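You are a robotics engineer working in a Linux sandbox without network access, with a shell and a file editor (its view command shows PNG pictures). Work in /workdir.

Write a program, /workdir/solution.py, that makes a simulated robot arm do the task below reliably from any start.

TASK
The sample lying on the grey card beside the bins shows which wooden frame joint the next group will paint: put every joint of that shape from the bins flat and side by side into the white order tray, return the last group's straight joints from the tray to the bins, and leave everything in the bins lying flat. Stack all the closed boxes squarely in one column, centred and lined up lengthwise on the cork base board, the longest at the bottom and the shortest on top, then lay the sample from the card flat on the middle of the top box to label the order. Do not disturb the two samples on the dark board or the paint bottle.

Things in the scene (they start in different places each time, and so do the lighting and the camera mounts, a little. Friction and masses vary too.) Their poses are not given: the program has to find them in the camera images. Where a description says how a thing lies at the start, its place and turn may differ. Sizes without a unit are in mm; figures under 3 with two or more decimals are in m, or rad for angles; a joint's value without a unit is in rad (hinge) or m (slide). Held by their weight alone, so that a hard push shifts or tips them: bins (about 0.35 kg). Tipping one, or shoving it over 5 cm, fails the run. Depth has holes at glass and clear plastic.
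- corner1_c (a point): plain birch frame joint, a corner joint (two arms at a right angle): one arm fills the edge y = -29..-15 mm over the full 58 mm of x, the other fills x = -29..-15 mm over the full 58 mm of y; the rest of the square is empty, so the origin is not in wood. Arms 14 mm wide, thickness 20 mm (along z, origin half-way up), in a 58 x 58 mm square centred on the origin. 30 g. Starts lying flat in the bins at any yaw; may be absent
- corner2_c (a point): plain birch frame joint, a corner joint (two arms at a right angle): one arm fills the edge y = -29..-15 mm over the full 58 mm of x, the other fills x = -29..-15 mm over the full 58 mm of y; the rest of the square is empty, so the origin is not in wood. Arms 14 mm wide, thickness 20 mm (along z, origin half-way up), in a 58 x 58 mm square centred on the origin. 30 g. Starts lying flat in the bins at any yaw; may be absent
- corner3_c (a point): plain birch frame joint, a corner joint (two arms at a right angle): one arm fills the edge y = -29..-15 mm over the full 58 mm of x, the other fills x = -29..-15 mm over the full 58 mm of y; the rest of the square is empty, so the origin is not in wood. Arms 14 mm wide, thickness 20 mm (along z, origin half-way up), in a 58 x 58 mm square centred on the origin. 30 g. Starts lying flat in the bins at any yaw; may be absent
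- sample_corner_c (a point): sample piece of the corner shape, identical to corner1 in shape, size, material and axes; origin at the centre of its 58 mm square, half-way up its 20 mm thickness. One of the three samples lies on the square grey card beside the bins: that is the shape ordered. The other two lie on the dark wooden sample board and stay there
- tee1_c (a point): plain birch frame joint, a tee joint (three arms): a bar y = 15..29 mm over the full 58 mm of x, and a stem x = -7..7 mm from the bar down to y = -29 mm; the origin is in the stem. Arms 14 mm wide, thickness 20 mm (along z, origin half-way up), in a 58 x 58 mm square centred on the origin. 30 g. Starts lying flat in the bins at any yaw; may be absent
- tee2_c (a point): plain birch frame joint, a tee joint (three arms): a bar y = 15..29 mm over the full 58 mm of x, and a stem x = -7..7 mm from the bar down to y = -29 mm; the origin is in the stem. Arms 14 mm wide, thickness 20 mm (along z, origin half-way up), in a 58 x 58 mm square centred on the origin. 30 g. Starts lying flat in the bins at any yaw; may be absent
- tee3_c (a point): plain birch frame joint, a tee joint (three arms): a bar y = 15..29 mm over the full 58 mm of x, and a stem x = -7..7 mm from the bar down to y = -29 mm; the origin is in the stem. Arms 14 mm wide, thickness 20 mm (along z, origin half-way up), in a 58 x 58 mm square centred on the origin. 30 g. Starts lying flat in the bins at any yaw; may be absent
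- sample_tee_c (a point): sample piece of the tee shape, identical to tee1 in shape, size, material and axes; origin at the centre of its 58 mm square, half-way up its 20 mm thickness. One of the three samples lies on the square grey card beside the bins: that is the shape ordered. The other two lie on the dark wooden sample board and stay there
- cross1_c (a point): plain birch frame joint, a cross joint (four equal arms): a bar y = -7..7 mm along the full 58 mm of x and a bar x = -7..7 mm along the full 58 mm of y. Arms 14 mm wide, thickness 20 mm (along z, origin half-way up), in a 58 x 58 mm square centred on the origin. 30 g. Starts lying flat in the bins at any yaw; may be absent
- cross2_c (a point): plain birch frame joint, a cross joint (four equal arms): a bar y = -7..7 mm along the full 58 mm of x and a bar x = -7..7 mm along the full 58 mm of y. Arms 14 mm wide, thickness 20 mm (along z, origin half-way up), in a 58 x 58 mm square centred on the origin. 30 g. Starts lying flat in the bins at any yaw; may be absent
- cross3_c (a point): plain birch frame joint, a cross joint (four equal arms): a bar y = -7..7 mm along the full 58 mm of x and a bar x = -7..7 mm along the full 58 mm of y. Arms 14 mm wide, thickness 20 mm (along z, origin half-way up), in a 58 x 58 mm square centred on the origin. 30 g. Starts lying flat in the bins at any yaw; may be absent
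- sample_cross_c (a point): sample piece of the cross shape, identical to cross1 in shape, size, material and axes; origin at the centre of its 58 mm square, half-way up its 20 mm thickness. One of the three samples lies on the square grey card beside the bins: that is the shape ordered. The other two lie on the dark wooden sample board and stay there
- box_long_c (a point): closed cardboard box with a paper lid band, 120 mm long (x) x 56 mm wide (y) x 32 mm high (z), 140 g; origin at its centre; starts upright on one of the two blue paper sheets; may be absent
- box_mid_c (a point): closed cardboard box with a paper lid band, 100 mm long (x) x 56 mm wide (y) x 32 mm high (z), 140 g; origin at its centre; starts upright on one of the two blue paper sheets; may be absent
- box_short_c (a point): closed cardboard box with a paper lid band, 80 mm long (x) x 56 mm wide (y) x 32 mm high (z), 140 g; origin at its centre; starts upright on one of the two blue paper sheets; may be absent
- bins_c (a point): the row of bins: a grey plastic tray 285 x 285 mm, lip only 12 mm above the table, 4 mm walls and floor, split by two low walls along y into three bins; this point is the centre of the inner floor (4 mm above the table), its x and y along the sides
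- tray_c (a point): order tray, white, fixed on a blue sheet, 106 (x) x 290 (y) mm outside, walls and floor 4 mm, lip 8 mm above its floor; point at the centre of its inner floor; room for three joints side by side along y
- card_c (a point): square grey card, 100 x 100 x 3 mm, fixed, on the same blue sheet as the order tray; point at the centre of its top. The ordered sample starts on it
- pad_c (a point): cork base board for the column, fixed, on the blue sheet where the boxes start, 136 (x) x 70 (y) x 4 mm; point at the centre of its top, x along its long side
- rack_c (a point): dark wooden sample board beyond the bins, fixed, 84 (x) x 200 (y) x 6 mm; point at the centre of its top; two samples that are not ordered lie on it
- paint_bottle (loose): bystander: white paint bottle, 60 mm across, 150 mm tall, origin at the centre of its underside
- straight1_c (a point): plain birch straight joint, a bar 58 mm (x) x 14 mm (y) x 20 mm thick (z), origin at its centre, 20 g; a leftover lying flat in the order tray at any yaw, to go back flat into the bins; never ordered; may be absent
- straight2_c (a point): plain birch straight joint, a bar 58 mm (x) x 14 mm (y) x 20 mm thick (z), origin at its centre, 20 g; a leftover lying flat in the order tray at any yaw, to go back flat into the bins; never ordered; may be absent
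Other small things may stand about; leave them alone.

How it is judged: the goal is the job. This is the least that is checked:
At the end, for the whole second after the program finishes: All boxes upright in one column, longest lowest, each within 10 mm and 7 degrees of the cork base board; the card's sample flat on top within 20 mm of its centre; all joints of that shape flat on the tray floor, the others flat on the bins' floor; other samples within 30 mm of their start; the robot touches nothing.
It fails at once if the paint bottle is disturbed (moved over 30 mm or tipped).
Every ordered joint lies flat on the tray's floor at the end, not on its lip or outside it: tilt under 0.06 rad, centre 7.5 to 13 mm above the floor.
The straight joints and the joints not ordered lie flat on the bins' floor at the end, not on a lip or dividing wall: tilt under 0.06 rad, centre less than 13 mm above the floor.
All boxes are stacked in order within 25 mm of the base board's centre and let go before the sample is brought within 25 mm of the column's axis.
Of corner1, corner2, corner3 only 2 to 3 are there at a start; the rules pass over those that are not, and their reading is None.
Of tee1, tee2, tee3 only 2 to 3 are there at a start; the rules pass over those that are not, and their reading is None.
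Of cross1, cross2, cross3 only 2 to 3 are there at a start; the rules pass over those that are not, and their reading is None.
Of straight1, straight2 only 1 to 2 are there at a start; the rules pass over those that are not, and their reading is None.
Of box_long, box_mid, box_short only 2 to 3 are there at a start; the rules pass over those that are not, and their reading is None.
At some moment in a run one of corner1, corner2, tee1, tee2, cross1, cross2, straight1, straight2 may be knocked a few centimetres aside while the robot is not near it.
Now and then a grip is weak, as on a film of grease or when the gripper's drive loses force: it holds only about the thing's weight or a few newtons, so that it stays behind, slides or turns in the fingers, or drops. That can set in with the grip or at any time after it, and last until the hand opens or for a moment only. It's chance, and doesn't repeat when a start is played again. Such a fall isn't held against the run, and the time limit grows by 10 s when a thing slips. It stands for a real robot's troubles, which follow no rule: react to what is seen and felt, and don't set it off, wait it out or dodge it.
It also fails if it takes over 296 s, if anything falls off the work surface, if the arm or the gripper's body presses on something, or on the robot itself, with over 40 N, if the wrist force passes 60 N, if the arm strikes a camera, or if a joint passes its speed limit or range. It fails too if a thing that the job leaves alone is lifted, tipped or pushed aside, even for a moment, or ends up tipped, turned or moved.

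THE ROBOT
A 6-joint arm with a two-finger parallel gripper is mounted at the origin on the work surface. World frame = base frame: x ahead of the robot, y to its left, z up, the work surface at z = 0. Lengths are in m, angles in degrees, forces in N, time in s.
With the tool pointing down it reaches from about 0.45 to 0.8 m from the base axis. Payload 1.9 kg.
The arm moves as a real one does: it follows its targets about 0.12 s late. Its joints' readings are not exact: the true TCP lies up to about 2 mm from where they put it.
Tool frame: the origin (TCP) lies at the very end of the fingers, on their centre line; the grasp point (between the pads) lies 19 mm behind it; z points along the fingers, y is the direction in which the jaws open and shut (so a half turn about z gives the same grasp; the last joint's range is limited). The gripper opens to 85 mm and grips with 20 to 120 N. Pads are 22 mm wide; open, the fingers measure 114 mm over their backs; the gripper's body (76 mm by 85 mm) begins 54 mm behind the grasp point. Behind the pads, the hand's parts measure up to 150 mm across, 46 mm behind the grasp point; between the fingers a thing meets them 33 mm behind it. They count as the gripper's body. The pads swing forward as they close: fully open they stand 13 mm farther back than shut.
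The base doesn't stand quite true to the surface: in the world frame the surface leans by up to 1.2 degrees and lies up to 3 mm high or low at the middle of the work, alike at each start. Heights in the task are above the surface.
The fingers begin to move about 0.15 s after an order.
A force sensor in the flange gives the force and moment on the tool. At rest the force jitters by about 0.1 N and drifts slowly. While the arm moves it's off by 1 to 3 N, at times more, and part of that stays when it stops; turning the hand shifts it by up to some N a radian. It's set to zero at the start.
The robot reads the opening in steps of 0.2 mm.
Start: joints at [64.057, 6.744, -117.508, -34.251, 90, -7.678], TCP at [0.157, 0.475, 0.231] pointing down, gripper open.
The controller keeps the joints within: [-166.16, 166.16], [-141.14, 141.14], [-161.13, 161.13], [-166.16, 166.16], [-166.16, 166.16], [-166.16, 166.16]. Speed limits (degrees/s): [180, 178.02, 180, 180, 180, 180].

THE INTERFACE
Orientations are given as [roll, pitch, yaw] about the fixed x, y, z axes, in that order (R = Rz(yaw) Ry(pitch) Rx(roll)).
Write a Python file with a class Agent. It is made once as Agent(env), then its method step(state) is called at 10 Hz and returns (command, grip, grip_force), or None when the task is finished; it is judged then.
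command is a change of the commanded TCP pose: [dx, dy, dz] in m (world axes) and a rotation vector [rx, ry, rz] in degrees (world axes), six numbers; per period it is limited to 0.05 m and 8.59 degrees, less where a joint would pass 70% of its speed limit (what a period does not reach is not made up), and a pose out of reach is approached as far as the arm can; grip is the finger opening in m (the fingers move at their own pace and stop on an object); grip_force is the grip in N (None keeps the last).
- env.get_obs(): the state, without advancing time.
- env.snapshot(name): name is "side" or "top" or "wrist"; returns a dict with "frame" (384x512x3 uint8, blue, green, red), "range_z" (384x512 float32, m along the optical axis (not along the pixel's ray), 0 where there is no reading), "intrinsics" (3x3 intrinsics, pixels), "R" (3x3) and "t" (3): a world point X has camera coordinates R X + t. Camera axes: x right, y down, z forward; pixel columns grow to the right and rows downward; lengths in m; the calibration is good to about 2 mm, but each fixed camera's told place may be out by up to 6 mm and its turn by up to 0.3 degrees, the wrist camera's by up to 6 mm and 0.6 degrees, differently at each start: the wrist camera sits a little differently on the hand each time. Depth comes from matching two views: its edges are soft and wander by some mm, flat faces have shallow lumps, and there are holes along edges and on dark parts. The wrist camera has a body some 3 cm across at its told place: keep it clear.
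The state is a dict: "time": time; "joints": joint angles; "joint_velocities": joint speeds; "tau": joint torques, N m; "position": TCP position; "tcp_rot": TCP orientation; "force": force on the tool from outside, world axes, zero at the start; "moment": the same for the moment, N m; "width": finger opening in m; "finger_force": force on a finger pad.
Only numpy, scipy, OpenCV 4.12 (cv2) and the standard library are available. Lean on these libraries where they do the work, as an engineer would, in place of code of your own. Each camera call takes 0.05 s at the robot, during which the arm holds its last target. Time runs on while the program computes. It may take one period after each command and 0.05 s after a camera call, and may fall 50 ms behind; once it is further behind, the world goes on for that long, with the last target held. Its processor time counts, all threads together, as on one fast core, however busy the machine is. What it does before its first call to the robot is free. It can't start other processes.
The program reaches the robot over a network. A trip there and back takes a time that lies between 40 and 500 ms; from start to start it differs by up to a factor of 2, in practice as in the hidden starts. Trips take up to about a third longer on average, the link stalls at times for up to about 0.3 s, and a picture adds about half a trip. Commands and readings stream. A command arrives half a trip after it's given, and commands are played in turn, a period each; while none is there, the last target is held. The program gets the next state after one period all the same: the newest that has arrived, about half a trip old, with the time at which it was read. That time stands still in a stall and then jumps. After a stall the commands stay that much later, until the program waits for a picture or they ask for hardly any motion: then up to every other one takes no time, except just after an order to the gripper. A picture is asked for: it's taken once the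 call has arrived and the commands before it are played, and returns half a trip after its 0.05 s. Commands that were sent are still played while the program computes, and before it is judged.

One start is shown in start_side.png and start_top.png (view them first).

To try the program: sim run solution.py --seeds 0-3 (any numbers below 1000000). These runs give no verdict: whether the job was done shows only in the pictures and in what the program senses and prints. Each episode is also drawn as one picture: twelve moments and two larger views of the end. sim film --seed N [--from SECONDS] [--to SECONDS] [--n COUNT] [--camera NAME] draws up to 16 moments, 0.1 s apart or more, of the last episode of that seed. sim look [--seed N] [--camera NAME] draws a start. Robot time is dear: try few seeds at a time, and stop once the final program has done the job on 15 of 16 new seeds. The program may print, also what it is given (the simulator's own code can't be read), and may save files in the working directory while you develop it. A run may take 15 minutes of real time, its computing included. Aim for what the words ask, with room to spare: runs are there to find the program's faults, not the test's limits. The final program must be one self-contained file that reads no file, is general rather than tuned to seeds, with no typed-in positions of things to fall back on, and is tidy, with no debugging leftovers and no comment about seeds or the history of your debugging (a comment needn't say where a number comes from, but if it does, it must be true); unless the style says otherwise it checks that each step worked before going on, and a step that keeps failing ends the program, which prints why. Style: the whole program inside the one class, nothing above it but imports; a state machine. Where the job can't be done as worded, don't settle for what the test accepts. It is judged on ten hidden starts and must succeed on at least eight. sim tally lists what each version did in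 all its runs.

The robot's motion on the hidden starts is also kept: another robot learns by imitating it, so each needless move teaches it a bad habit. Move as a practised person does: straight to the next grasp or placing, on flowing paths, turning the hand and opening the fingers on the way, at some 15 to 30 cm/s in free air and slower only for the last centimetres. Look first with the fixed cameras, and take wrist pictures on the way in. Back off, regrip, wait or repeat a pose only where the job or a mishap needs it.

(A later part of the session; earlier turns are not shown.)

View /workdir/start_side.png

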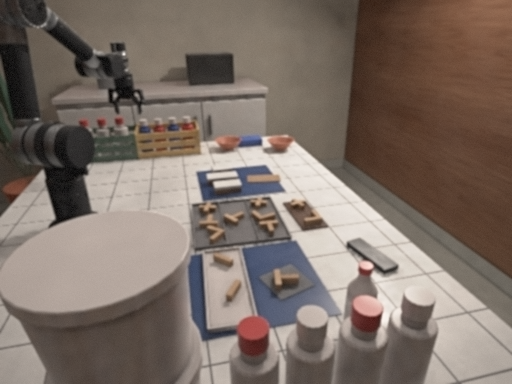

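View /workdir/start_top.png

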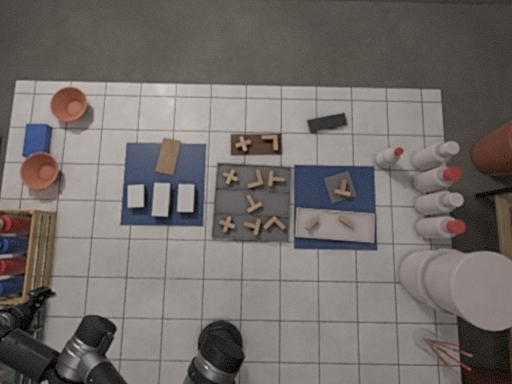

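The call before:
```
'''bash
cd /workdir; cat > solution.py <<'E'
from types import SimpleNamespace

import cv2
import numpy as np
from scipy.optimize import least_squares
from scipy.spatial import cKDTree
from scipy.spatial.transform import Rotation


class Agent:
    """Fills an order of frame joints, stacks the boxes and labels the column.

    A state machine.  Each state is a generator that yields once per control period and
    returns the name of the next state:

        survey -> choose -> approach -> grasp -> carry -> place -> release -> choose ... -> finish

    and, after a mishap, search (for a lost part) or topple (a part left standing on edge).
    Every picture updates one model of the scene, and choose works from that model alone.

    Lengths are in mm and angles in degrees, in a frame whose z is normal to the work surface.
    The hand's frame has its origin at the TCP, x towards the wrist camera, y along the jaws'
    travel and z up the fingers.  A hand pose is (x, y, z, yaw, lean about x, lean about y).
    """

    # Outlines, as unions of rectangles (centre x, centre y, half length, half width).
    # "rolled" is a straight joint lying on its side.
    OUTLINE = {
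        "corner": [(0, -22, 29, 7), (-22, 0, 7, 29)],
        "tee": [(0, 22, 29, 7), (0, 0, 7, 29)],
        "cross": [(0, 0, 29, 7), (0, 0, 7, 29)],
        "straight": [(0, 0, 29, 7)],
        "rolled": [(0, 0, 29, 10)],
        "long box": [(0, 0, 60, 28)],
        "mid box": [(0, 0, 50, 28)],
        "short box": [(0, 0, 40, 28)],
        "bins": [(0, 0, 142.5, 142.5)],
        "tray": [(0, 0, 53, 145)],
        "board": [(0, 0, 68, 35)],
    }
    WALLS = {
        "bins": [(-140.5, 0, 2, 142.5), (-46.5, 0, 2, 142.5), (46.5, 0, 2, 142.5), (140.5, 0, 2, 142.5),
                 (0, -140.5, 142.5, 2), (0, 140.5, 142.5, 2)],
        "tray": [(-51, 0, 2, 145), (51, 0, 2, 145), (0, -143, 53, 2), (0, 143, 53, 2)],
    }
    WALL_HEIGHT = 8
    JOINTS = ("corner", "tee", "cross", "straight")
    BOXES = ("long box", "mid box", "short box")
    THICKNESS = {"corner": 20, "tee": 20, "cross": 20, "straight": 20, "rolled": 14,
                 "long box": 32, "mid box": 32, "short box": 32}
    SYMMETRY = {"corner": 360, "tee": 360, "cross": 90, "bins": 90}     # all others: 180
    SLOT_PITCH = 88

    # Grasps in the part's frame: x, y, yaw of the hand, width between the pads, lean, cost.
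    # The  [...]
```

        part.pose, part.status = self.matrix_of(self.pose) @ self.hold, "unsure"
        yield from self.let_go(self.release_opening(self.grip.width))
        self.report(f"{self.label(part)} set down" + ("" if self.done(part) else ", but it is not right yet"))
        return "choose"

    def search(self):
        """Look for a lost part: from here, from above its last place, then with the arm aside."""
        part = next(p for p in self.parts if p.status == "lost")
        self.opening = 85
        last = part.pose[:2, 3]
        aside = max((self.tray, self.board), key=lambda f: np.linalg.norm(f.pose[:2, 3] - last)).pose[:2, 3]
        inward = last * np.clip(1 - 50 / np.linalg.norm(last), 0, 1)
        for vantage in (None, inward, aside):
            if vantage is not None:
                vantage = vantage * np.clip(np.linalg.norm(vantage), 450, 760) / np.linalg.norm(vantage)
                goal = np.array([*vantage, self.top_shift[2] + 190, self.bearing(vantage), 0, 0])
                self.swing(goal, goal[2], 0)
            yield from self.follow()
            for camera in ("wrist", "top"):
                self.observe(self.look(camera))
                if part.status != "lost":
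                    return "choose"
        return self.give_up(f"cannot find the {self.label(part)}")

    def topple(self):
        yield
        return self.give_up("standing")

    def finish(self):
        """Rise clear and check the whole scene once more."""
        self.stroke(self.vertical(25), self.DESCENT_SPEED)
        yield from self.follow()
        self.observe(self.look("top"))
        if not all(self.done(p) for p in self.parts):
            return "choose"
        offsets = [np.linalg.norm(self.local(self.board.pose, p.pose[:3, 3])[:2]) for p in self.boxes + [self.sample]]
        self.report("job done; boxes and sample off the board's centre by " + ", ".join(f"{d:.1f}" for d in offsets) + " mm")
        return None

    def let_go(self, opening):
        """Open the fingers, look at the scene meanwhile, and start to rise."""
        self.opening = opening
        yield
        self.observe(self.look("top"), skip=self.job)
        deadline = self.reading["time"] + 2
        yield
        while self.width() < opening - 6 and self.reading["time"] < deadline:
            yield
        view = self.look("wrist")
        self.pose = self.pose_of(view.hand)     # at rest and touching nothing, so any difference is lost motion
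        self.sent = self.pose.copy()
        self.observe(view)
        self.rise(self.top_of(self.job) + 12 - self.pose[2])

    def note_drop(self):
        self.report(f"the {self.label(self.job)} fell out of the fingers")
        self.job.pose, self.job.status = self.sensed_hand() @ self.hold, "lost"
        self.brake()
        self.stroke(self.vertical(max(0, self.skyline(self.pose[None, :2])[0] + 50 - self.end_pose()[2])), self.SPEED)
        return "search"

    # ------------------------------------------------------------------ the job

    def label(self, part):
        return "sample" if part is self.sample else part.kind

    def done(self, part):
        """Whether the part is known to lie as the job asks."""
        if part.status != "flat":
            return False
        fixture = part.fixture
        x, y, _ = self.local(fixture.pose, part.pose[:3, 3])
        bottom = part.pose[2, 3] - self.THICKNESS[part.kind] / 2
        if fixture is not self.board:
            inside = self.distance(self.OUTLINE[fixture.kind], np.array([x, y])) < 0
            return inside and part.kind != "rolled" and bottom - part.floor < 3.5
        below = self.beneath(part)
        if (below is not None and not self.done(below)) or abs(bottom - self.support(part, fixture)) > 9:
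            return False
        if part is self.sample:
            return np.hypot(x, y) < 11
        return np.hypot(x, y) < 6 and abs(self.wrap(self.yaw_of(part.pose) - self.yaw_of(fixture.pose), 180)) < 4

    def beneath(self, part):
        """The box that this box, or the sample, goes on."""
        level = len(self.boxes) if part is self.sample else [p is part for p in self.boxes].index(True)
        return self.boxes[level - 1] if level else None

    def support(self, part, fixture):
        below = self.beneath(part) if fixture is self.board else None
        return fixture.pose[2, 3] if below is None else self.top_of(below)

    def lying_on(self, part):
        """A part that rests on this one, if there is any."""
        for other in self.parts:
            if other is not part and other.status not in ("held", "lost") and other.pose[2, 3] > part.pose[2, 3] + 7:
                rim = self.local(part.pose, self.rim_of(other))
                if (self.distance(self.OUTLINE[part.kind], rim[:, :2]) < -1).any():
                    return other
        return None

    def next_job(self):
        """The nearest part that can be moved now; joints and boxes are each seen through in one go."""
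        def remoteness(part):
            return np.linalg.norm(part.pose[:2, 3] - self.pose[:2]) + 1000 * (part.status == "unsure")

        waiting = [p for p in self.parts if not self.done(p)]
        joints = sorted((p for p in waiting if p.fixture is not self.board), key=remoteness)
        column = [p for p in self.boxes if not self.done(p)][:1]
        if self.job is None:
            joints_first = bool(joints and column) and remoteness(joints[0]) < remoteness(column[0])
        else:
            joints_first = self.job.fixture is not self.board
        for part in (joints + column if joints_first else column + joints) or waiting:
            while self.lying_on(part) is not None:
                part = self.lying_on(part)
            if part.status != "flat" or part.fixture is self.board:
                return part
            grip = self.plan_grasp(part)
            if grip is None or self.find_spot(part, part.fixture, grip.hold, grip.width, grip.pose) is not None:
                return part

        # Nothing has room where it belongs: shift whatever is in the way in the tray to a slot.
        for part in sorted(self.parts, key=lambda p: p.tries):
            x, y, _ = self.local(self.tray.pose, part.pose[:3, 3])
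            if abs(x) < 53 and abs(y) < 145:
                return part
        return None

    # ------------------------------------------------------------------ grasps and places

    def obstacles(self, without=None, near=None, radius=170):
        """Points on the tops of everything that the hand and its load must stay clear of."""
        clouds = [self.clutter]
        clouds += [self.rim_of(p) for p in self.parts if p is not without and p.status not in ("held", "lost")]
        for fixture in (self.bins, self.tray):
            clouds.append(self.placed(fixture.pose, self.wall_points[fixture.kind], self.WALL_HEIGHT))
        points = np.vstack(clouds)
        return points if near is None else points[np.linalg.norm(points[:, :2] - near[:2], axis=1) < radius]

    def room(self, points, frame, solids):
        """Least sideways gap between the points and solids given as (rectangles, underside) in the frame."""
        local = self.local(frame, points)
        gaps = [self.distance(rects, local[local[:, 2] > underside - 2, :2]).min(initial=50)
                for rects, underside in solids]
        return min(gaps)

    def hand_solids(self, opening, width):
        half, tip = opening / 2, self.setback(width)
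        return [([(0, -half - 4, 11, 4), (0, half + 4, 11, 4)], tip),
                ([(0, -half - 7, 11, 7.5), (0, half + 7, 11, 7.5)], tip + 8),
                ([(0, 0, 20, half + 32)], tip + 42),
                ([(0, 0, 40, 70)], 73),
                ([(70, 9, 22, 22)], 118)]

    @staticmethod
    def setback(opening):
        """How far the fingertips stand behind the TCP at this opening."""
        return 57 - np.sqrt(57 ** 2 - (opening / 2 - 5) ** 2)

    @staticmethod
    def release_opening(width):
        return width + 11

    def reachable(self, pose):
        """Whether the arm can take this pose with its wrist well above the table and its last joint in range."""
        hand = self.matrix_of(pose)
        wrist = hand[:3, 3] + 224 * hand[:3, 2]
        link = np.cross([-wrist[1], wrist[0], 0], hand[:3, 2])
        forearm_end = wrist - 214 * link / np.linalg.norm(link)
        span = np.linalg.norm(forearm_end - [0, 0, 264])
        return 150 < span < 630 and forearm_end[2] > 130 and abs(pose[3] - self.bearing(pose) + 7) < 145

    def plan_grasp(self, part):
        """The best trade of room for the fingers, balance of the part and little turning of the hand."""
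        boxed = part.kind in self.BOXES
        points = self.obstacles(part, part.pose[:3, 3])
        yaw_now = self.end_pose()[3]
        options = []
        for x, y, yaw, width, lean, cost in self.GRASPS["box" if boxed else part.kind]:
            depths = (20, 13) if boxed else (5,) if lean else (15, 9)
            for depth, shallow in zip(depths, (0, 2)):
                height = self.THICKNESS[part.kind] / 2 - depth
                frame = self.planar(x, y, yaw, height) @ self.turn("y", lean) @ self.planar(0, 0, 0, -self.setback(width))
                for flipped in (frame, frame @ self.turn("z", 180)):
                    pose = self.pose_of(part.pose @ flipped)
                    effort = abs(pose[3] - yaw_now) / 110 + abs(pose[3] - self.bearing(pose)) / 220
                    options.append((cost + shallow + effort, pose, flipped, width, depth))
        best = None
        for cost, pose, frame, width, depth in sorted(options, key=lambda option: option[0]):
            if best is not None and best.score > 6 - cost:
                break
            if not self.reachable(pose):
                continue
            for margin in (8, 6, 4):
                opening = width + 2 * margin
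                room = min(margin, self.room(points, part.pose @ frame, self.hand_solids(opening, width)))
                score = min(room, 6) + min(room, 3) - 3 - cost
                if best is None or score > best.score:
                    best = SimpleNamespace(score=score, room=room, pose=pose, hold=np.linalg.inv(frame),
                                           width=width, opening=opening, depth=depth)
        return best

    def plan_place(self, part, hold, width):
        """Hand pose for setting the held part down; a spot once chosen is kept while it stays free."""
        below = self.beneath(part) if part.fixture is self.board else None
        ready = below is None or self.done(below)
        if self.spot is not None and (ready or self.spot[0] is not self.board):
            pose, room = self.try_spot(part, self.spot, hold, width, self.obstacles(part))
            if room > 1:
                return pose
        fixtures = [part.fixture] if ready else []
        if part.fixture is not self.board:
            fixtures.append(self.tray)
        for fixture in fixtures + [part.home]:
            self.spot = self.find_spot(part, fixture, hold, width, self.end_pose())
            if self.spot is not None:
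                return self.try_spot(part, self.spot, hold, width, self.obstacles(part))[0]
        return None

    def find_spot(self, part, fixture, hold, width, start):
        """The cheapest free spot (fixture, x, y, yaw) for the part, or None."""
        points = self.obstacles(part, fixture.pose[:3, 3], 300)
        here = self.local(fixture.pose, start[:3])
        yaw_now = start[3] + self.yaw_of(hold) - self.yaw_of(fixture.pose)
        if fixture is self.bins:
            tiers = [(self.bin_spots(part, points, here, yaw_now), 2.5)]
        elif fixture is self.tray:
            tiers = [(self.tray_spots(part, here, (0,)), 4), (self.tray_spots(part, here, range(-24, 25, 8)), 2)]
        else:
            step = 180 if part.kind in self.BOXES else 90
            tiers = [([(0, 0, yaw, 0) for yaw in range(0, 360, step)], -2)]
        for spots, needed in tiers:
            best, best_score = None, -np.inf
            for x, y, yaw, cost in spots:
                if 7 - cost <= best_score:
                    continue
                pose, room = self.try_spot(part, (fixture, x, y, yaw), hold, width, points)
                score = min(room, 7) - cost - abs(pose[3] - start[3]) / 45
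                if room > needed and score > best_score:
                    best, best_score = (fixture, x, y, yaw), score
            if best is not None:
                return best
        return None

    def tray_spots(self, part, here, shifts):
        """Squared-up spots in the tray's three slots, next to the joints already there."""
        taken = [self.local(self.tray.pose, p.pose[:3, 3])[1] for p in self.parts
                 if p is not part and p.fixture is self.tray and self.done(p)]
        spots = []
        for slot in (-self.SLOT_PITCH, 0, self.SLOT_PITCH):
            if part.fixture is not self.tray:
                cost = 10 * (slot == 0) + abs(slot - here[1]) / 100
            elif taken and min(abs(slot - y) for y in taken) > 1.5 * self.SLOT_PITCH:
                continue
            else:
                cost = abs(slot - here[1]) / 100
            spots += [(0, slot + shift, yaw, cost + abs(shift) / 8) for shift in shifts for yaw in range(0, 360, 90)
                      if abs(slot + shift) < 115]
        return spots

    def bin_spots(self, part, points, here, yaw_now):
        """The roomiest near spots in the bins, ranked roughly; find_spot checks them exactly."""
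        xs = (np.array([-93.5, 0, 93.5])[:, None] + [-14, -7, 0, 7, 14]).ravel()
        x, y, yaw = (a.ravel() for a in np.meshgrid(xs, np.arange(-119, 120, 7.), np.arange(0, 360, 30.)))
        if part.kind == "straight":
            probes = np.array([(-22, 0), (0, 0), (22, 0), (0, -17), (0, 17)])
        else:
            probes = np.array([(cx + s * (hx - 7), cy + s * (hy - 7))
                               for cx, cy, hx, hy in self.OUTLINE[part.kind] for s in (-1, 0, 1)])
        spots = (x + 1j * y)[:, None] + np.exp(1j * np.radians(yaw))[:, None] * (probes @ [1, 1j])
        tree = cKDTree(self.local(self.bins.pose, points)[:, :2])
        grid = np.stack(np.meshgrid(*[np.arange(-170, 171, 4)] * 2), axis=-1)
        gaps = tree.query(grid, distance_upper_bound=23)[0].clip(max=23).astype(np.float32)
        gap = cv2.remap(gaps, ((spots.real + 170) / 4).astype(np.float32), ((spots.imag + 170) / 4).astype(np.float32),
                        cv2.INTER_LINEAR).min(axis=1)
        cost = (23 - gap) / 2 + np.hypot(x - here[0], y - here[1]) / 70
        ranked = np.argsort(cost + np.abs(self.wrap(yaw - yaw_now, 360)) / 45)
        ranked = ranked[gap[ranked] > 9][:200 if self.is_leaning(self.hold) else 40]
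        return [(x[i], y[i], yaw[i], cost[i]) for i in ranked]

    @staticmethod
    def is_leaning(hold):
        return hold is not None and hold[2, 2] < 0.97

    def try_spot(self, part, spot, hold, width, points):
        """Hand pose that puts the part on the spot, and the room around the part and the hand there."""
        fixture, x, y, yaw = spot
        half = self.THICKNESS[part.kind] / 2
        target = fixture.pose @ self.planar(x, y, yaw)
        floor = self.support(part, fixture)
        target[2, 3] = floor + half
        pose = self.pose_of(target @ np.linalg.inv(hold))
        pose[4:] *= min(1, self.MAX_LEAN / max(np.linalg.norm(pose[4:]), 1e-6))
        pose[:2] += target[:2, 3] - (self.matrix_of(pose) @ hold)[:2, 3]
        fingertips = 11 * np.sin(np.radians(np.linalg.norm(pose[4:]))) - self.setback(width) + 1.5
        pose[2] = floor + max(self.hang(part, hold, pose), fingertips) + self.RELEASE_GAP
        if not self.reachable(pose):
            return pose, -np.inf
        near = points[(np.linalg.norm(points[:, :2] - target[:2, 3], axis=1) < 140) & (points[:, 2] > floor + 3)]
        return pose, min(self.room(near, target, [(self.OUTLINE[part.kind], -half)]),
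                         self.room(near, self.matrix_of(pose), self.hand_solids(self.release_opening(width), width)))

    def hang(self, part, hold, pose):
        """How far the held part reaches below the TCP with the hand turned as in this pose."""
        return pose[2] - self.corners(part.kind, self.matrix_of(pose) @ hold)[:, 2].min()

    # ------------------------------------------------------------------ motion

    def command(self):
        """The change from the pose last sent to the present one, in the robot's terms."""
        old, new = (self.to_world @ self.matrix_of(pose) for pose in (self.sent, self.pose))
        self.sent = self.pose.copy()
        turn = Rotation.from_matrix(new[:3, :3] @ old[:3, :3].T).as_rotvec(degrees=True)
        return [*(new[:3, 3] - old[:3, 3]) / 1000, *turn], self.opening / 1000, self.GRIP_FORCE

    def follow(self, periods=None, watch=None):
        """Play the queued motion, or so many periods of it.  Returns True if the watch cut it short."""
        for _ in range(len(self.queue) if periods is None else periods):
            if watch is not None and watch():
                return True
            if len(self.queue):
                self.pose, self.queue = self.pose + self.queue[0], self.queue[1:]
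            yield
        return False

    def end_pose(self):
        return self.pose + self.queue.sum(axis=0)

    @staticmethod
    def vertical(height):
        return np.array([0, 0, height, 0, 0, 0])

    def profile(self, change, speed):
        """Share of a smooth stroke that falls into each period."""
        length = max(np.linalg.norm(change[:3]), np.linalg.norm(change[3:]) * speed / self.TURN_SPEED, 0.1)
        ramp = max(min(speed / self.ACCELERATION, np.sqrt(length / self.ACCELERATION)), 1.5 * self.PERIOD)
        duration = max(length / speed, ramp) + ramp
        count = int(np.ceil(duration / self.PERIOD - 1e-6))
        times = (np.arange(count) + 0.5) * duration / count
        rates = np.sin(np.pi / 2 * np.clip(np.minimum(times, duration - times) / ramp, 0, 1)) ** 2
        return rates / rates.sum()

    def blend(self, steps, start=0):
        """Add per-period changes to the queue, so that they overlap with what is planned.  Returns their end."""
        start = max(start, 0)
        end = start + len(steps)
        self.queue = np.pad(self.queue, ((0, max(0, end - len(self.queue))), (0, 0)))
        self.queue[start:end] += steps
        return end

    def stroke(self, change, speed, start=0):
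        return self.blend(np.outer(self.profile(change, speed), change), start)

    def rise(self, height):
        """Back out along the fingers."""
        axis = self.matrix_of(self.pose)[:3, 2]
        self.stroke(np.r_[axis * max(height, 0) / axis[2], 0, 0, 0], self.DESCENT_SPEED)

    def skyline(self, path):
        """Height of the highest thing near each point of the path."""
        points = self.obstacles()[::4]
        near = np.abs(path[:, :1] + 1j * path[:, 1:2] - (points[:, 0] + 1j * points[:, 1])) < 72
        return np.where(near, points[:, 2], self.top_shift[2]).max(axis=1)

    def swing(self, goal, height, hang):
        """Queue an arc that ends at this height above the goal, clear of everything on the way.

        Returns the periods after which the hand is clear at the start and has arrived."""
        start = self.end_pose()
        across = goal - start
        across[2] = 0
        shares = self.profile(across, self.SPEED)
        progress = np.cumsum(shares)
        skyline = self.skyline(start[:2] + np.outer(progress, across[:2])) + hang
        first = max(start[2], min(height, start[2] + 55))
        lead = np.abs(np.subtract.outer(*[np.arange(len(shares))] * 2))
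        needed = (skyline + self.TRAVEL_GAP - 14 * np.maximum(lead - 2, 0)).max(axis=1)
        levels = np.maximum(first + (height - first) * progress, needed)
        levels = np.convolve(np.pad(levels, 2, "edge"), np.array([1, 2, 3, 2, 1]) / 9, "valid")

        self.stroke(self.vertical(levels[0] - start[2]), self.SPEED)
        heights = self.pose[2] + np.cumsum(self.queue[:, 2])
        lift = int(np.argmax(heights >= skyline[0] + 2))
        steps = np.outer(shares, across)
        steps[:, 2] = np.diff(levels, prepend=levels[0])
        return lift + 1, self.blend(steps, lift)

    def descend(self, height, slow, start):
        """Queue the way down to this height, with the last few mm taken slowly."""
        end = self.stroke(self.vertical(height + slow - self.end_pose()[2]), self.DESCENT_SPEED, start)
        self.stroke(self.vertical(-slow), self.TOUCH_SPEED, end - 2)

    def steer(self, change):
        """Blend a correction into the descent, if it is small enough to be made in time."""
        if np.linalg.norm(change[:2]) > 15 or abs(change[2]) > 12 or np.linalg.norm(change[3:]) > 12:
            return False
        self.stroke(change, self.DESCENT_SPEED)
        return True

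    def brake(self):
        """Replace the planned motion by a short run-out that goes no lower."""
        rate = self.queue[0].copy() if len(self.queue) else np.zeros(6)
        rate[2] = max(rate[2], 0)
        self.queue = np.outer([0.6, 0.25], rate)

    def recoil(self, rise=25):
        """Take the load off an unexpected contact at once."""
        self.pose = self.pose.copy()
        self.pose[2] = self.sensed_hand()[2, 3] + 1
        self.queue = np.zeros((0, 6))
        yield
        if rise:
            self.rise(rise)

    def contact_watch(self):
        rest = self.reading["force"][2]
        return lambda: self.reading["force"][2] - rest > self.CONTACT_FORCE

    def dropped(self):
        return self.width() < self.grip.width - 7

    def width(self):
        return self.reading["width"] * 1000

    def sensed_hand(self):
        hand = np.eye(4)
        hand[:3, :3] = Rotation.from_euler("xyz", self.reading["tcp_rot"], degrees=True).as_matrix() * [1, -1, -1]
        hand[:3, 3] = np.asarray(self.reading["position"]) * 1000
        return np.linalg.inv(self.to_world) @ hand

    # ------------------------------------------------------------------ cameras

    def look(self, camera):
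        return self.make_view(camera, self.env.snapshot(camera))

    def camera_pose(self, shot):
        pose = np.eye(4)
        pose[:3, :3], pose[:3, 3] = shot["R"].T, -1000 * shot["R"].T @ shot["t"]
        return np.linalg.inv(self.to_world) @ pose

    def make_view(self, camera, shot):
        """A picture as points in the work frame (NaN without depth), with their warmth and brightness."""
        pose, hand = self.camera_pose(shot), None
        if camera == "wrist":
            hand = pose @ np.linalg.inv(self.mount)
            pose[:3, 3] -= hand[:3, :3] @ self.mount_error
        else:
            pose[:3, 3] += self.top_shift
        if camera not in self.rays:
            rows, columns = np.indices(shot["range_z"].shape)
            pixels = np.dstack([columns, rows, np.ones_like(rows)])
            self.rays[camera] = (1000 * pixels @ np.linalg.inv(shot["intrinsics"]).T).astype(np.float32)
        depth = np.where(shot["range_z"] > 0, shot["range_z"], np.float32("nan"))
        points = cv2.transform(self.rays[camera] * depth[..., None], pose[:3])
        colour = shot["frame"].astype(np.float32)
        balance = np.array([[-1, 0, 1], [1, 1, 1]]) / self.white.get(camera, 255)
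        excess, total = cv2.split(cv2.transform(colour, balance))
        return SimpleNamespace(close=camera == "wrist", pose=pose, hand=hand, lens=shot["intrinsics"], points=points,
                               warmth=excess / (total + 0.1), brightness=total / 3)

    def calibrate(self, top, wrist):
        """Level the work frame on the table; find the wrist camera's true place from the finger pads."""
        self.to_world, self.top_shift, self.mount_error = np.eye(4), np.zeros(3), np.zeros(3)
        points = self.make_view("top", top).points[::3, ::3]
        colours = top["frame"][::3, ::3]
        table = self.in_reach(points) & (np.abs(points[..., 2]) < 30)
        table &= colours[..., 2] > np.percentile(colours[table][:, 2], 35)
        self.white["top"] = np.median(colours[table], axis=0)
        plane = self.fit_plane(points[table], np.eye(4), 4.5)
        self.to_world[:3, :3] = plane[:3, :3]
        self.to_world[:3, 3] = plane[:3, 2] * (plane[:3, 2] @ plane[:3, 3])

        hand = self.sensed_hand()
        self.mount = np.linalg.inv(hand) @ self.camera_pose(wrist)
        points = self.make_view("wrist", wrist).points
        table = np.abs(points[..., 2]) < 20
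        self.white["wrist"] = np.median(wrist["frame"][table], axis=0)
        x, y, z = self.local(hand, points[points[..., 2] > hand[2, 3]]).T
        pads = (np.abs(z - 33) < 9) & (np.abs(np.abs(y) - 45) < 15)
        error_x = self.peak(x[pads]) - 11
        error_y = (self.peak(y[pads & (y > 0)]) + self.peak(y[pads & (y < 0)])) / 2
        pad_end = self.setback(self.width()) + 37
        ends = (np.abs(np.abs(y - error_y) - self.width() / 2 - 3.5) < 2.5) & (np.abs(x - error_x - 4.5) < 4.5)
        error_z = self.peak(z[ends & (np.abs(z - pad_end) < 10)]) - pad_end
        self.mount_error = np.array([error_x, error_y, error_z])
        self.top_shift[2] = np.median(points[table][:, 2]) - error_z

    @staticmethod
    def peak(values):
        """The value that most of the values crowd around."""
        centre = values[np.argmax((np.abs(values[:, None] - values[::5]) < 1).sum(axis=1))]
        for _ in range(3):
            centre = values[np.abs(values - centre) < 1].mean()
        return centre

    @staticmethod
    def in_reach(points):
        radius = np.hypot(points[..., 0], points[..., 1])
        return (points[..., 0] > 0) & (radius > 330) & (radius < 880)

    def sample_plane(self, view, frame, half, cell):
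        """What the camera sees towards each cell of a square grid in the frame's xy plane."""
        count = int(np.ceil(half / cell))
        to_grid = np.array([[cell, 0, -count * cell], [0, cell, -count * cell], [0, 0, 0], [0, 0, 1]])
        to_pixels = view.lens @ (np.linalg.inv(view.pose) @ frame @ to_grid)[:3]

        def warp(image):
            return cv2.warpPerspective(image, to_pixels, (2 * count + 1,) * 2, borderValue=(np.nan,) * 3,
                                       flags=cv2.INTER_LINEAR | cv2.WARP_INVERSE_MAP)
        return warp(view.points), warp(view.warmth), warp(view.brightness)

    # ------------------------------------------------------------------ first look

    def take_stock(self, view):
        """Build the model of the scene.  Returns what is wrong with it, or None."""
        self.parts, self.clutter = [], np.zeros((0, 3))
        ground, cell = self.top_shift[2], 4
        frame = self.planar(0, 0, 0, ground + 5)
        points, warmth, brightness = self.sample_plane(view, frame, 880, cell)
        known = np.isfinite(points[..., 2]).astype(np.float32)
        height = cv2.blur(np.nan_to_num(points[..., 2] - ground), (3, 3)) / (cv2.blur(known, (3, 3)) + 1e-6)
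        grid = self.grid(height.shape[0], cell)
        wood, blue = warmth > self.WOOD, warmth < -0.04
        low = (height < 17) | (wood & (height < 35))

        def locate(kind, evidence, level):
            evidence = np.where(self.in_reach(grid) & low, np.nan_to_num(evidence, nan=-1), -1).astype(np.float32)
            half = self.SYMMETRY.get(kind, 180) // 2
            rows, columns = (slice(i.min(), i.max()) for i in np.nonzero(self.in_reach(grid)))
            found = [(*self.correlate(evidence[rows, columns], self.template(kind, yaw, cell)), yaw)
                     for yaw in range(-half, half, 6)]
            _, (column, row), yaw = max(found)
            start = (*grid[rows, columns][row, column], yaw)
            x, y, yaw = self.align(kind, grid, evidence, start, cell)
            inside = self.distance(self.OUTLINE[kind], self.unplace(grid, x, y, yaw)) < 0
            fixture = SimpleNamespace(kind=kind, pose=self.planar(x, y, yaw, ground + level), rough=True)
            return fixture, inside, evidence[inside].mean()

        raised = np.clip((height - 2.5) / 2.5, -1, 1)
        grey = np.where(wood, 0.5, np.clip((0.82 - brightness) / 0.1, -1, 1))
        self.bins, in_bins, bins_fit = locate("bins", np.where(blue, -1, (2 * grey + raised) / 3), 4)
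        self.tray, _, tray_fit = locate("tray", np.where(blue | in_bins, -1, raised), 6)
        beside_blue = cv2.dilate(blue.astype(np.uint8), np.ones((21, 21), np.uint8)) > 0
        cork = np.clip(np.minimum((warmth - self.WOOD) / 0.06, (brightness - 0.4) / 0.1), -1, 1)
        self.board, _, board_fit = locate("board", np.where(beside_blue & (height < 13), cork, -1), 6)
        if min(bins_fit, tray_fit, board_fit) < 0.3:
            return "cannot make out the bins, the tray and the base board"

        def on_sheet(pose):
            ring = np.abs(np.linalg.norm(grid - pose[:2, 3], axis=-1) - 75) < 15
            return blue[ring].mean() > 0.15

        def within(fixture, pose):
            return self.distance(self.OUTLINE[fixture.kind], self.local(fixture.pose, pose[:3, 3])[:2]) < 0

        near_work = np.linalg.norm(view.points[..., :2] - self.bins.pose[:2, 3], axis=-1) < 640
        samples = []
        for kinds in (self.BOXES, self.JOINTS):
            for found in self.detect(view, kinds, near_work):
                if kinds is self.BOXES:
                    fixture = self.board if on_sheet(found.pose) else None
                elif within(self.bins, found.pose) or within(self.tray, found.pose):
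                    fixture = self.bins
                else:
                    fixture = self.board if found.kind != "straight" and on_sheet(found.pose) else None
                if fixture is not None:
                    home = SimpleNamespace(pose=self.planar(*found.pose[:2, 3], self.yaw_of(found.pose), found.floor))
                    part = SimpleNamespace(kind=found.kind, pose=found.pose, floor=found.floor, fixture=fixture, home=home,
                                           status="flat", rough=True, seen_in=view, tries=0)
                    self.parts.append(part)
                    samples += [part] * (fixture is self.board and kinds is self.JOINTS)
        self.boxes = [p for kind in self.BOXES for p in self.parts if p.kind == kind]
        counts = {kind: sum(p.kind == kind and p.fixture is self.bins for p in self.parts) for kind in self.JOINTS}
        if len(samples) != 1:
            return "cannot make out the sample on the card"
        if len(self.boxes) < 2 or len({p.kind for p in self.boxes}) < len(self.boxes):
            return "cannot make out the boxes"
        if not 1 <= counts.pop("straight") <= 2 or not all(2 <= count <= 3 for count in counts.values()):
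            return "cannot make out the joints"
        self.sample = samples[0]
        for part in self.parts:
            if part.kind == self.sample.kind and part is not self.sample:
                part.fixture = self.tray

        # Whatever else stands up from the table, the robot apart, is to be left alone.
        standing = view.points[self.in_reach(view.points) & (view.points[..., 2] > ground + 19)]
        arm = np.linspace(0, 1, 12)[:, None] * self.pose[:2]
        spare = cKDTree(arm).query(standing[:, :2])[0] > 150
        spare &= cKDTree(self.obstacles()[:, :2]).query(standing[:, :2])[0] > 15
        self.clutter = standing[spare].astype(float)
        return None

    # ------------------------------------------------------------------ keeping the model up to date

    def observe(self, view, skip=None):
        """Update every part in sight, look for those that have moved, and refine the fixtures."""
        for part in self.parts:
            if part is not skip and part.status not in ("held", "lost") and self.in_sight(view, part):
                self.track(view, part)
        if view.close:
            self.align_top_camera()
            self.refine_walls(view, self.bins)
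            self.refine_walls(view, self.tray)
            self.refine_board(view)
        for family in (self.BOXES, self.JOINTS + ("rolled",)):
            lost = [p for p in self.parts if p.status == "lost" and p.kind in family]
            if lost:
                self.recover(view, lost)

    def in_sight(self, view, part):
        if part.kind in self.BOXES and self.lying_on(part) is not None:
            return False
        u, v, depth = view.lens @ self.local(view.pose, part.pose[:3, 3])
        rows, columns = view.warmth.shape
        return 20 < u / depth < columns - 20 and 20 < v / depth < rows - 20

    def variants(self, view, part):
        if part.kind in ("straight", "rolled"):
            return ("straight", "rolled") if view.close else ("straight",)
        return (part.kind,)

    def track(self, view, part):
        """Find the part again near its known pose; it is lost if that place is in plain view and it is not there."""
        if part.status == "standing":
            part.status = "lost" if view.close else part.status
            return
        frame = part.pose @ self.planar(0, 0, 0, self.THICKNESS[part.kind] / 2)
        found = self.fit(view, self.variants(view, part), frame, 14, range(-10, 11, 5), part)
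        if found.seen < (0.85 if not view.close else 0.3 if part is self.job else 0.65):
            return
        if not found.good:
            part.status = "lost"
            return
        moved = found.pose[:3, 3] - part.pose[:3, 3]
        turned = abs(self.wrap(self.yaw_of(found.pose) - self.yaw_of(part.pose), 180))
        if view.close and part.rough and np.linalg.norm(moved[:2]) < 15:
            self.top_errors.append(self.top_shift + moved)
        if view.close or np.linalg.norm(moved[:2]) > 8 or turned > 12:
            self.adopt(view, part, found)

    def adopt(self, view, part, found):
        part.kind, part.pose, part.floor, part.seen_in, part.rough = found.kind, found.pose, found.floor, view, False
        part.status = "unsure" if not view.close else "flat" if found.level else "tilted"

    def recover(self, view, lost):
        """Match lost parts with things in the picture that the model does not explain."""
        kinds = {kind for part in lost for kind in self.variants(view, part)}
        for found in self.detect(view, tuple(sorted(kinds)), self.in_reach(view.points)):
            fitting = [p for p in lost if p.status == "lost" and found.kind in self.variants(view, p)]
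            if fitting:
                part = min(fitting, key=lambda p: np.linalg.norm(p.pose[:2, 3] - found.pose[:2, 3]))
                shift = np.linalg.norm(part.pose[:2, 3] - found.pose[:2, 3])
                self.adopt(view, part, found)
                self.report(f"found the {self.label(part)} {shift:.0f} mm from its last place ({part.status})")

    def align_top_camera(self):
        """Shift all that only the top camera has seen by that camera's error, as the wrist camera finds it."""
        if self.top_errors:
            change = np.median(self.top_errors, axis=0) - self.top_shift
            self.top_shift += change
            self.clutter += change
            for thing in self.parts + [self.bins, self.tray, self.board]:
                if thing.rough:
                    thing.pose[:3, 3] += change
            for part in self.parts:
                part.floor += change[2] * part.rough
                part.home.pose[:3, 3] += change

    def refine_walls(self, view, fixture):
        """Fit the bins or the tray to the floor and the wall tops in a wrist picture."""
        wood = cv2.dilate((view.warmth[::3, ::3] > self.WOOD).astype(np.uint8), np.ones((5, 5), np.uint8))
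        points = self.local(fixture.pose, view.points[::3, ::3][wood == 0])
        points = points[np.abs(points[:, 2] - 3) < 13]
        points = points[self.distance(self.OUTLINE[fixture.kind], points[:, :2]) < 10]
        to_wall = self.distance(self.WALLS[fixture.kind], points[:, :2])
        floor = points[to_wall > 12]
        if len(floor) < 300:
            return
        remoteness = np.linalg.norm(floor[:, :2] - self.local(fixture.pose, view.hand[:3, 3])[:2], axis=1)
        level = np.median(floor[np.argsort(remoteness)[:500], 2])
        tops = points[(to_wall < 9) & (np.abs(points[:, 2] - level - 7.5) < 3), :2]
        if len(tops) < 40:
            return
        lines = [(x, y, half_x - 2, half_y - 2) for x, y, half_x, half_y in self.WALLS[fixture.kind]]
        result = least_squares(lambda p: np.r_[self.distance(lines, self.unplace(tops, *p)), p * [0.4, 0.4, 1]],
                               np.zeros(3), loss="soft_l1", f_scale=2, diff_step=None, ftol=1e-3, max_nfev=10)
        fixture.pose, fixture.rough = fixture.pose @ self.planar(*result.x, level), False

    def refine_board(self, view):
        """Fit the base board to the edges of the cork in a wrist picture."""
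        points, warmth, _ = self.sample_plane(view, self.board.pose, 84, 2)
        height = points[..., 2] - self.board.pose[2, 3]
        cork = np.where(np.abs(height + 1) < 9, np.clip((warmth - self.WOOD) / 0.05, -1, 1), 0)
        grid = self.grid(len(cork), 2)
        depth = self.distance(self.OUTLINE["board"], grid)
        if (cork[np.abs(depth) < 8] != 0).mean() < 0.3:
            return
        x, y, yaw = self.align("board", grid, cork, self.align("board", grid, cork, (0, 0, 0), 4), 2)
        bare = (cork > 0.5) & (depth < -4)
        level = np.median(height[bare]) if bare.sum() > 200 else 0
        self.board.pose, self.board.rough = self.board.pose @ self.planar(x, y, yaw, level), False

    def check_hold(self, view):
        """Measure how the part sits in the fingers.  Returns False if it is not there."""
        part = self.job
        frame = view.hand @ self.hold @ self.planar(0, 0, 0, self.THICKNESS[part.kind] / 2)
        found = self.fit(view, (part.kind,), frame, 10, (0,), part)
        if found.good:
            hold = np.linalg.inv(view.hand) @ found.face
            pitch = np.degrees(np.arctan2(hold[0, 2], hold[2, 2]) - np.arctan2(self.hold[0, 2], self.hold[2, 2]))
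            slide = (hold[:3, 3] - self.hold[:3, 3]) * [1, 0, 1]
            self.dbg = (pitch, slide)
            if abs(pitch) > 3 or np.linalg.norm(slide) > 2:
                self.report(f"the {self.label(part)} has slid {np.linalg.norm(slide):.0f} mm and turned {pitch:.0f} degrees in the fingers")
                self.hold[:3, :3] = self.turn("y", pitch * (abs(pitch) > 2))[:3, :3] @ self.hold[:3, :3]
                self.hold[:3, 3] += slide
            return True
        self.report(f"hold not seen {found.seen:.2f}")
        return True

    # ------------------------------------------------------------------ shape fitting

    def explained(self, points, without=None, margin=3):
        """Which of the points belong to parts whose pose is known."""
        mask = np.zeros(len(points), bool)
        if len(points):
            low, high = points[:, :2].min(axis=0) - 70, points[:, :2].max(axis=0) + 70
            for part in self.parts:
                centre = part.pose[:2, 3]
                if part is not without and part.status not in ("held", "lost") and (low < centre).all() and (centre < high).all():
                    mask |= self.belongs(points, part, margin)
        return mask

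    def belongs(self, points, thing, margin):
        local = self.local(thing.pose, points)
        within = self.distance(self.OUTLINE[thing.kind], local[:, :2]) < margin
        return within & (local[:, 2] < self.THICKNESS[thing.kind] / 2 + 2 * margin - 2)

    def detect(self, view, kinds, region):
        """All things of these kinds, joints or boxes, that are not in the model and are not clutter."""
        boxed = kinds[0] in self.BOXES
        height = view.points[..., 2] - self.top_shift[2]
        if boxed:
            mask = (height > 26) & (np.abs(view.warmth) < self.WOOD) & (view.brightness > 0.4)
        else:
            mask = (height > 12) & (view.warmth > self.WOOD)
        stride = 4 if view.close else 1
        points = view.points[::stride, ::stride][(mask & region & (height < 135))[::stride, ::stride]].astype(float)
        margin = 4 if view.close else 8
        points = points[~self.explained(points, margin=margin)]
        if len(self.clutter) and len(points):
            points = points[cKDTree(self.clutter[:, :2]).query(points[:, :2])[0] > 10]
        radius, least = (50, 120) if boxed else (34, 22)
        results = []
        while len(points) >= least:
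            tree = cKDTree(points[:, :2])
            seeds = points[::5, :2]
            crowd = tree.query_ball_point(seeds, radius, return_length=True)
            if crowd.max() < least:
                break
            near = np.linalg.norm(points[:, :2] - seeds[np.argmax(crowd)], axis=1) < radius + 10
            frame = self.planar(*points[near, :2].mean(axis=0), 0, np.percentile(points[near, 2], 70))
            if view.close:
                frame = self.fit_plane(points[near], frame, 1.2)
            found = self.fit(view, kinds, frame, 26, range(0, 360, 10))
            own = self.belongs(points, found, margin) if found.good and found.seen > 0.55 else near[:0]
            if own.sum() >= least / 2:
                results.append(found)
                near = own
            points = points[~near]
        return results

    def fit(self, view, kinds, frame, reach, yaws, part=None):
        """Fit the best of these outlines to the face that lies near the frame's xy plane."""
        boxed = kinds[0] in self.BOXES
        half = reach + (68 if boxed else 44)
        points, warmth, _ = self.sample_plane(view, frame, half, 2)
        grid = self.grid(len(points), 2)
        if view.close:
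            local = self.local(frame, points)
            if part is None:
                close_by = np.linalg.norm(local[..., :2], axis=-1) < half - reach
            else:
                close_by = self.distance(self.OUTLINE[part.kind], local[..., :2]) < 5
            face = points[close_by & (np.abs(local[..., 2]) < 10) & ((warmth > self.WOOD) | boxed)]
            if len(face) > 25:
                frame = self.fit_plane(face, frame, 1)
                points, warmth, _ = self.sample_plane(view, frame, half, 2)

        # Evidence per cell: +1 the face is there, -1 the camera sees past it, 0 hidden or unknown.
        height = self.local(frame, points)[..., 2]
        if view.close:
            evidence = np.clip((height + 3) / 2, -1, 1)
        else:
            evidence = np.clip((height + (14 if boxed else 9)) / 6, -1, 1)
            if not boxed:
                evidence = (evidence + np.clip((warmth - self.WOOD) / 0.04, -1, 1)) / 2
        hidden = (height > (5 if view.close else 16)).astype(np.uint8)
        hidden = cv2.dilate(hidden, np.ones((3, 3) if view.close else (7, 7), np.uint8))
        known = np.isfinite(height) & (hidden == 0)
        there = known & (evidence > 0)
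        known[there] = ~self.explained(points[there], part, 2)
        evidence = np.where(known, evidence, 0).astype(np.float32)

        trials = []
        for kind in kinds:
            for yaw in yaws:
                if yaw < self.SYMMETRY.get(kind, 180):
                    template = self.templates[kind, yaw]
                    trim = max(0, (len(evidence) - len(template)) // 2 - reach // 2)
                    window = slice(trim, len(evidence) - trim)
                    score, (column, row) = self.correlate(evidence[window, window], template, pull=0.3)
                    trials.append((score, kind, (*grid[row + trim, column + trim], yaw)))
        _, kind, start = max(trials)
        x, y, yaw = self.align(kind, grid, evidence, start, 2 if view.close else 3)

        depth = self.distance(self.OUTLINE[kind], self.unplace(grid, x, y, yaw))
        core, fringe = depth < -2, (depth > 3) & (depth < 7)
        seen = known[core].mean()
        filled = (evidence[core] > 0).sum() / max(known[core].sum(), 1)
        spilled = (evidence[fringe] > 0).sum() / max(known[fringe].sum(), 1)
        thickness = self.THICKNESS[kind]
        face = frame @ self.planar(x, y, yaw, -thickness / 2)
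        around = self.distance(self.OUTLINE[kind], self.local(face, points)[..., :2])
        ground = points[(around > (3 if view.close else 8)) & (around < 20) & (height < -9), 2]
        floor = np.median(ground) if len(ground) > 20 else face[2, 3] - thickness / 2
        level = np.ptp(self.corners(kind, face)[::2, 2]) < 0.1 * self.OUTLINE[kind][0][2]
        pose = self.planar(*face[:2, 3], self.yaw_of(face), face[2, 3]) if level else face
        if not view.close and pose[2, 3] < floor + thickness:
            pose[2, 3] = floor + thickness / 2
        good = seen > 0.15 and filled > 0.85 and spilled < 0.15
        return SimpleNamespace(kind=kind, pose=pose, face=face, floor=floor, level=level, seen=seen, good=good,
                               filled=filled, spilled=spilled)

    def fit_plane(self, points, frame, tolerance):
        """The frame, tipped and lifted onto the best supported plane that faces roughly the same way."""
        local = self.local(frame, points[::max(1, len(points) // 1500)])
        a, b, c = local[self.random.integers(len(local), size=(3, 60))]
        normals = np.cross(b - a, c - a)
        normals /= np.linalg.norm(normals, axis=1, keepdims=True) + 1e-9
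        normals[np.abs(normals[:, 2]) < 0.65] = (0, 0, 1)
        close = np.abs(local @ normals.T - (normals * a).sum(axis=1)) < tolerance
        inliers = close[:, np.argmax(close.sum(axis=0))]
        design = np.c_[local[:, :2], np.ones(len(local))]
        for _ in range(3):
            plane = np.linalg.lstsq(design[inliers], local[inliers, 2], rcond=None)[0]
            inliers = np.abs(design @ plane - local[:, 2]) < tolerance
        tip = self.planar(0, 0, 0, plane[2])
        tip[:3, :3] = Rotation.from_rotvec(self.lean_of(np.array([-plane[0], -plane[1], 1])), degrees=True).as_matrix()
        return frame @ tip

    def align(self, kind, grid, evidence, start, softness):
        """Refine (x, y, yaw) of an outline on a grid of evidence; what is not seen stays as it was."""
        rects, start = self.OUTLINE[kind], np.array(start, float)
        band = (np.abs(self.distance(rects, self.unplace(grid, *start))) < 3 * softness) & (evidence != 0)
        cells, values = grid[band], evidence[band]

        def misfit(change):
            inside = -np.tanh(self.distance(rects, self.unplace(cells, *(start + change))) / softness)
            return np.r_[inside - values, 0.3 * change]
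        return start + least_squares(misfit, np.zeros(3), ftol=1e-3, max_nfev=12).x

    def template(self, kind, yaw, cell):
        radius = max(np.hypot(abs(x) + half_x, abs(y) + half_y) for x, y, half_x, half_y in self.OUTLINE[kind])
        grid = self.grid(2 * int(radius / cell + 1) + 1, cell)
        depth = self.distance(self.OUTLINE[kind], self.unplace(grid, 0, 0, yaw))
        return np.clip(0.5 - depth / cell, 0, 1).astype(np.float32)

    @staticmethod
    def correlate(evidence, template, pull=0.0):
        """Best score of the template on the evidence, and the cell of its centre; pull favours the middle."""
        scores = cv2.matchTemplate(evidence, template, cv2.TM_CCORR)
        rows, columns = (np.abs(np.arange(n, dtype=np.float32) - (n - 1) / 2) for n in scores.shape)
        _, score, _, (column, row) = cv2.minMaxLoc(scores - pull * np.add.outer(rows, columns))
        return score, (column + len(template) // 2, row + len(template) // 2)

    # ------------------------------------------------------------------ geometry

    @staticmethod
    def distance(rects, points):
        """Signed distance of 2-D points from a union of rectangles."""
        result = np.inf
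        for x, y, half_x, half_y in rects:
            dx, dy = np.abs(points[..., 0] - x) - half_x, np.abs(points[..., 1] - y) - half_y
            outside = np.sqrt(np.maximum(dx, 0) ** 2 + np.maximum(dy, 0) ** 2)
            result = np.minimum(result, outside + np.minimum(np.maximum(dx, dy), 0))
        return result

    @staticmethod
    def trace(rects):
        """Points close together along the rectangles' edges and sparser inside them."""
        points = []
        for x, y, half_x, half_y in rects:
            xs, ys = (np.linspace(-half, half, int(half * 0.7) + 1) for half in (half_x, half_y))
            points += [(x + u, y + v) for i, u in enumerate(xs) for j, v in enumerate(ys)
                       if abs(u) == half_x or abs(v) == half_y or i % 3 == j % 3 == 0]
        return np.array(points)

    @staticmethod
    def grid(count, cell):
        axis = (np.arange(count) - count // 2) * float(cell)
        return np.stack(np.meshgrid(axis, axis), axis=-1)

    @staticmethod
    def unplace(points, x, y, yaw):
        cos, sin = np.cos(np.radians(yaw)), np.sin(np.radians(yaw))
        return (points - (x, y)) @ np.array([[cos, -sin], [sin, cos]])

    @staticmethod
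    def local(frame, points):
        return (points - frame[:3, 3]) @ frame[:3, :3]

    @staticmethod
    def placed(frame, points, height):
        return points @ frame[:3, :2].T + height * frame[:3, 2] + frame[:3, 3]

    def rim_of(self, part):
        return self.placed(part.pose, self.rim_points[part.kind], self.THICKNESS[part.kind] / 2)

    def corners(self, kind, frame):
        """Corner points of a part, upper and lower ones in turn."""
        half = self.THICKNESS[kind] / 2
        points = [(x + u, y + v, w) for x, y, half_x, half_y in self.OUTLINE[kind]
                  for u in (-half_x, half_x) for v in (-half_y, half_y) for w in (half, -half)]
        return np.array(points) @ frame[:3, :3].T + frame[:3, 3]

    def top_of(self, part):
        return self.corners(part.kind, part.pose)[:, 2].max()

    @staticmethod
    def planar(x, y, yaw, z=0.0):
        cos, sin = np.cos(np.radians(yaw)), np.sin(np.radians(yaw))
        return np.array([[cos, -sin, 0, x], [sin, cos, 0, y], [0, 0, 1, z], [0, 0, 0, 1]])

    @staticmethod
    def turn(axis, angle):
        frame = np.eye(4)
        frame[:3, :3] = Rotation.from_euler(axis, angle, degrees=True).as_matrix()
        return frame

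    @staticmethod
    def wrap(angle, period):
        return (angle + period / 2) % period - period / 2

    @staticmethod
    def bearing(point):
        return np.degrees(np.arctan2(point[1], point[0]))

    def yaw_of(self, frame):
        return self.bearing(frame[:2, 0])

    @staticmethod
    def lean_of(axis):
        """Rotation vector of the least turn that takes the vertical onto the axis."""
        slant = np.hypot(axis[0], axis[1])
        return np.array([-axis[1], axis[0], 0]) * np.degrees(np.arctan2(slant, axis[2])) / max(slant, 1e-12)

    def matrix_of(self, pose):
        frame = self.planar(*pose[:2], pose[3], pose[2])
        frame[:3, :3] = cv2.Rodrigues(np.radians([pose[4], pose[5], 0.0]))[0] @ frame[:3, :3]
        return frame

    def pose_of(self, frame):
        """The hand pose of a frame, its yaw counted from the arm's own direction."""
        lean = self.lean_of(frame[:3, 2])
        yaw = self.yaw_of(cv2.Rodrigues(np.radians(-lean))[0] @ frame[:3, :3])
        bearing = self.bearing(frame[:2, 3])
        return np.array([*frame[:3, 3], bearing + self.wrap(yaw - bearing, 360), *lean[:2]])
E
cat > dev/off.py <<'E'
import sys,time; sys.path.insert(0,'/workdir')
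from u import *
from solution import Agent
def draw(a,v,frame,sc=4):
    im=cv2.resize(frame,None,fx=sc,fy=sc,interpolation=cv2.INTER_CUBIC)
    def dots(P,col):
        c=a.local(v.pose,P)@v.lens.T
        for u in c[:,:2]/c[:,2:]:
            if np.abs(u).max()<2000: cv2.circle(im,tuple(np.round((u+.5)*sc-.5).astype(int)),1,col,-1)
    for f in(a.bins,a.tray): dots(a.placed(f.pose,a.wall_points[f.kind],8)[::3],(0,255,0))
    dots(a.placed(a.board.pose,a.rim_points['board'],0)[::2],(0,255,255))
    for p in a.parts:
        if p.status!='held': dots(a.rim_of(p)[::2],{'bins':(255,0,0),'tray':(0,0,255),'board':(255,0,255)}[p.fixture.kind] if p.status=='flat' else (0,140,255))
    dots(a.clutter[::3],(0,0,0))
    return im
def start(d):
    a=Agent(None);a.reading=d['st'];t=time.process_time()
    a.calibrate(d['top'],d['wrist']);a.pose=a.pose_of(a.sensed_hand());a.sent=a.pose.copy();v=a.make_view('top',d['top'])
    pr=a.take_stock(v);return a,v,pr,time.process_time()-t
if __name__=='__main__':
    ims=[]
    for f in sorted(glob.glob('data/start_*.pkl')):
        d=pickle.load(open(f,'rb'));a,v,pr,t=start(d)
        print(pr,round(t,2),a.mount_error,a.top_shift,[p.kind for p in a.parts],a.sample and a.sample.kind)
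        ims.append(draw(a,v,d['top']['frame'],3)[330:810,210:1230])
    cv2.imwrite('pics/a.png',grid(ims[:8],2));cv2.imwrite('pics/b.png',grid(ims[8:16],2))
E
export OMP_NUM_THREADS=1 OPENBLAS_NUM_THREADS=1; python3 dev/off.py
```

```text
None 8.54 [-4.41 -2.67  1.08] [ 0.    0.   -0.57] ['long box', 'mid box', 'short box', 'tee', 'tee', 'tee', 'cross', 'corner', 'cross', 'corner', 'straight', 'straight'] tee
None 7.12 [-3.68  3.35  0.34] [ 0.    0.   -6.66] ['long box', 'mid box', 'short box', 'tee', 'corner', 'cross', 'tee', 'cross', 'cross', 'corner', 'tee', 'straight'] tee
cannot make out the bins, the tray and the base board 0.79 [-5.41 -1.24 -0.12] [ 0.    0.   -4.14] [] None
cannot make out the joints 8.73 [-0.78 -1.06  2.04] [ 0.   0.  -5.7] ['long box', 'short box', 'cross', 'tee', 'cross', 'cross', 'tee', 'corner', 'corner'] None
None 10.99 [-0.14 -0.69 -5.24] [0.   0.   6.84] ['long box', 'short box', 'cross', 'cross', 'corner', 'cross', 'tee', 'tee', 'corner', 'tee', 'straight', 'straight'] tee
cannot make out the joints 6.26 [ 3.02 -2.16 -2.61] [0.   0.   6.17] ['mid box', 'short box', 'cross', 'cross', 'cross', 'tee', 'tee', 'cross', 'corner', 'tee'] None
None 5.15 [-1.05 -2.47  4.48] [0.   0.   3.58] ['long box', 'mid box', 'short box', 'tee', 'corner', 'cross', 'cross', 'tee', 'corner', 'cross', 'tee', 'straight'] cross
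None 9.33 [-1.32  1.15  0.91] [0.   0.   4.59] ['mid box', 'short box', 'cross', 'tee', 'corner', 'cross', 'corner', 'cross', 'tee', 'corner', 'straight', 'straight'] cross
cannot make out the joints 10.56 [-2.66  1.53  0.95] [ 0.    0.   -2.15] ['mid box', 'long box', 'corner', 'cross', 'tee', 'cross', 'corner', 'cross', 'tee', 'tee'] None
None 8.42 [-1.27 -3.02  1.56] [0.   0.   4.45] ['mid box', 'long box', 'corner', 'cross', 'cross', 'corner', 'tee', 'tee', 'tee', 'corner', 'straight', 'straight'] tee
None 11.5 [-4.42  2.99 -2.96] [0.   0.   5.26] ['mid box', 'short box', 'cross', 'cross', 'tee', 'tee', 'cross', 'cross', 'tee', 'corner', 'corner', 'straight'] cross
cannot make out the joints 8.72 [-5.94 -2.17 -2.18] [ 0.    0.   -3.56] ['mid box', 'short box', 'cross', 'cross', 'tee', 'tee', 'corner', 'tee', 'straight', 'straight', 'corner'] None
None 12.18 [ 0.78 -0.29  3.51] [0.   0.   6.76] ['long box', 'mid box', 'short box', 'tee', 'tee', 'corner', 'corner', 'tee', 'corner', 'cross', 'cross', 'tee', 'straight'] tee
None 6.91 [-1.47 -3.56  2.44] [ 0.   0.  -1.1] ['long box', 'mid box', 'short box', 'corner', 'cross', 'tee', 'corner', 'tee', 'corner', 'cross', 'cross', 'tee', 'straight'] cross
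```

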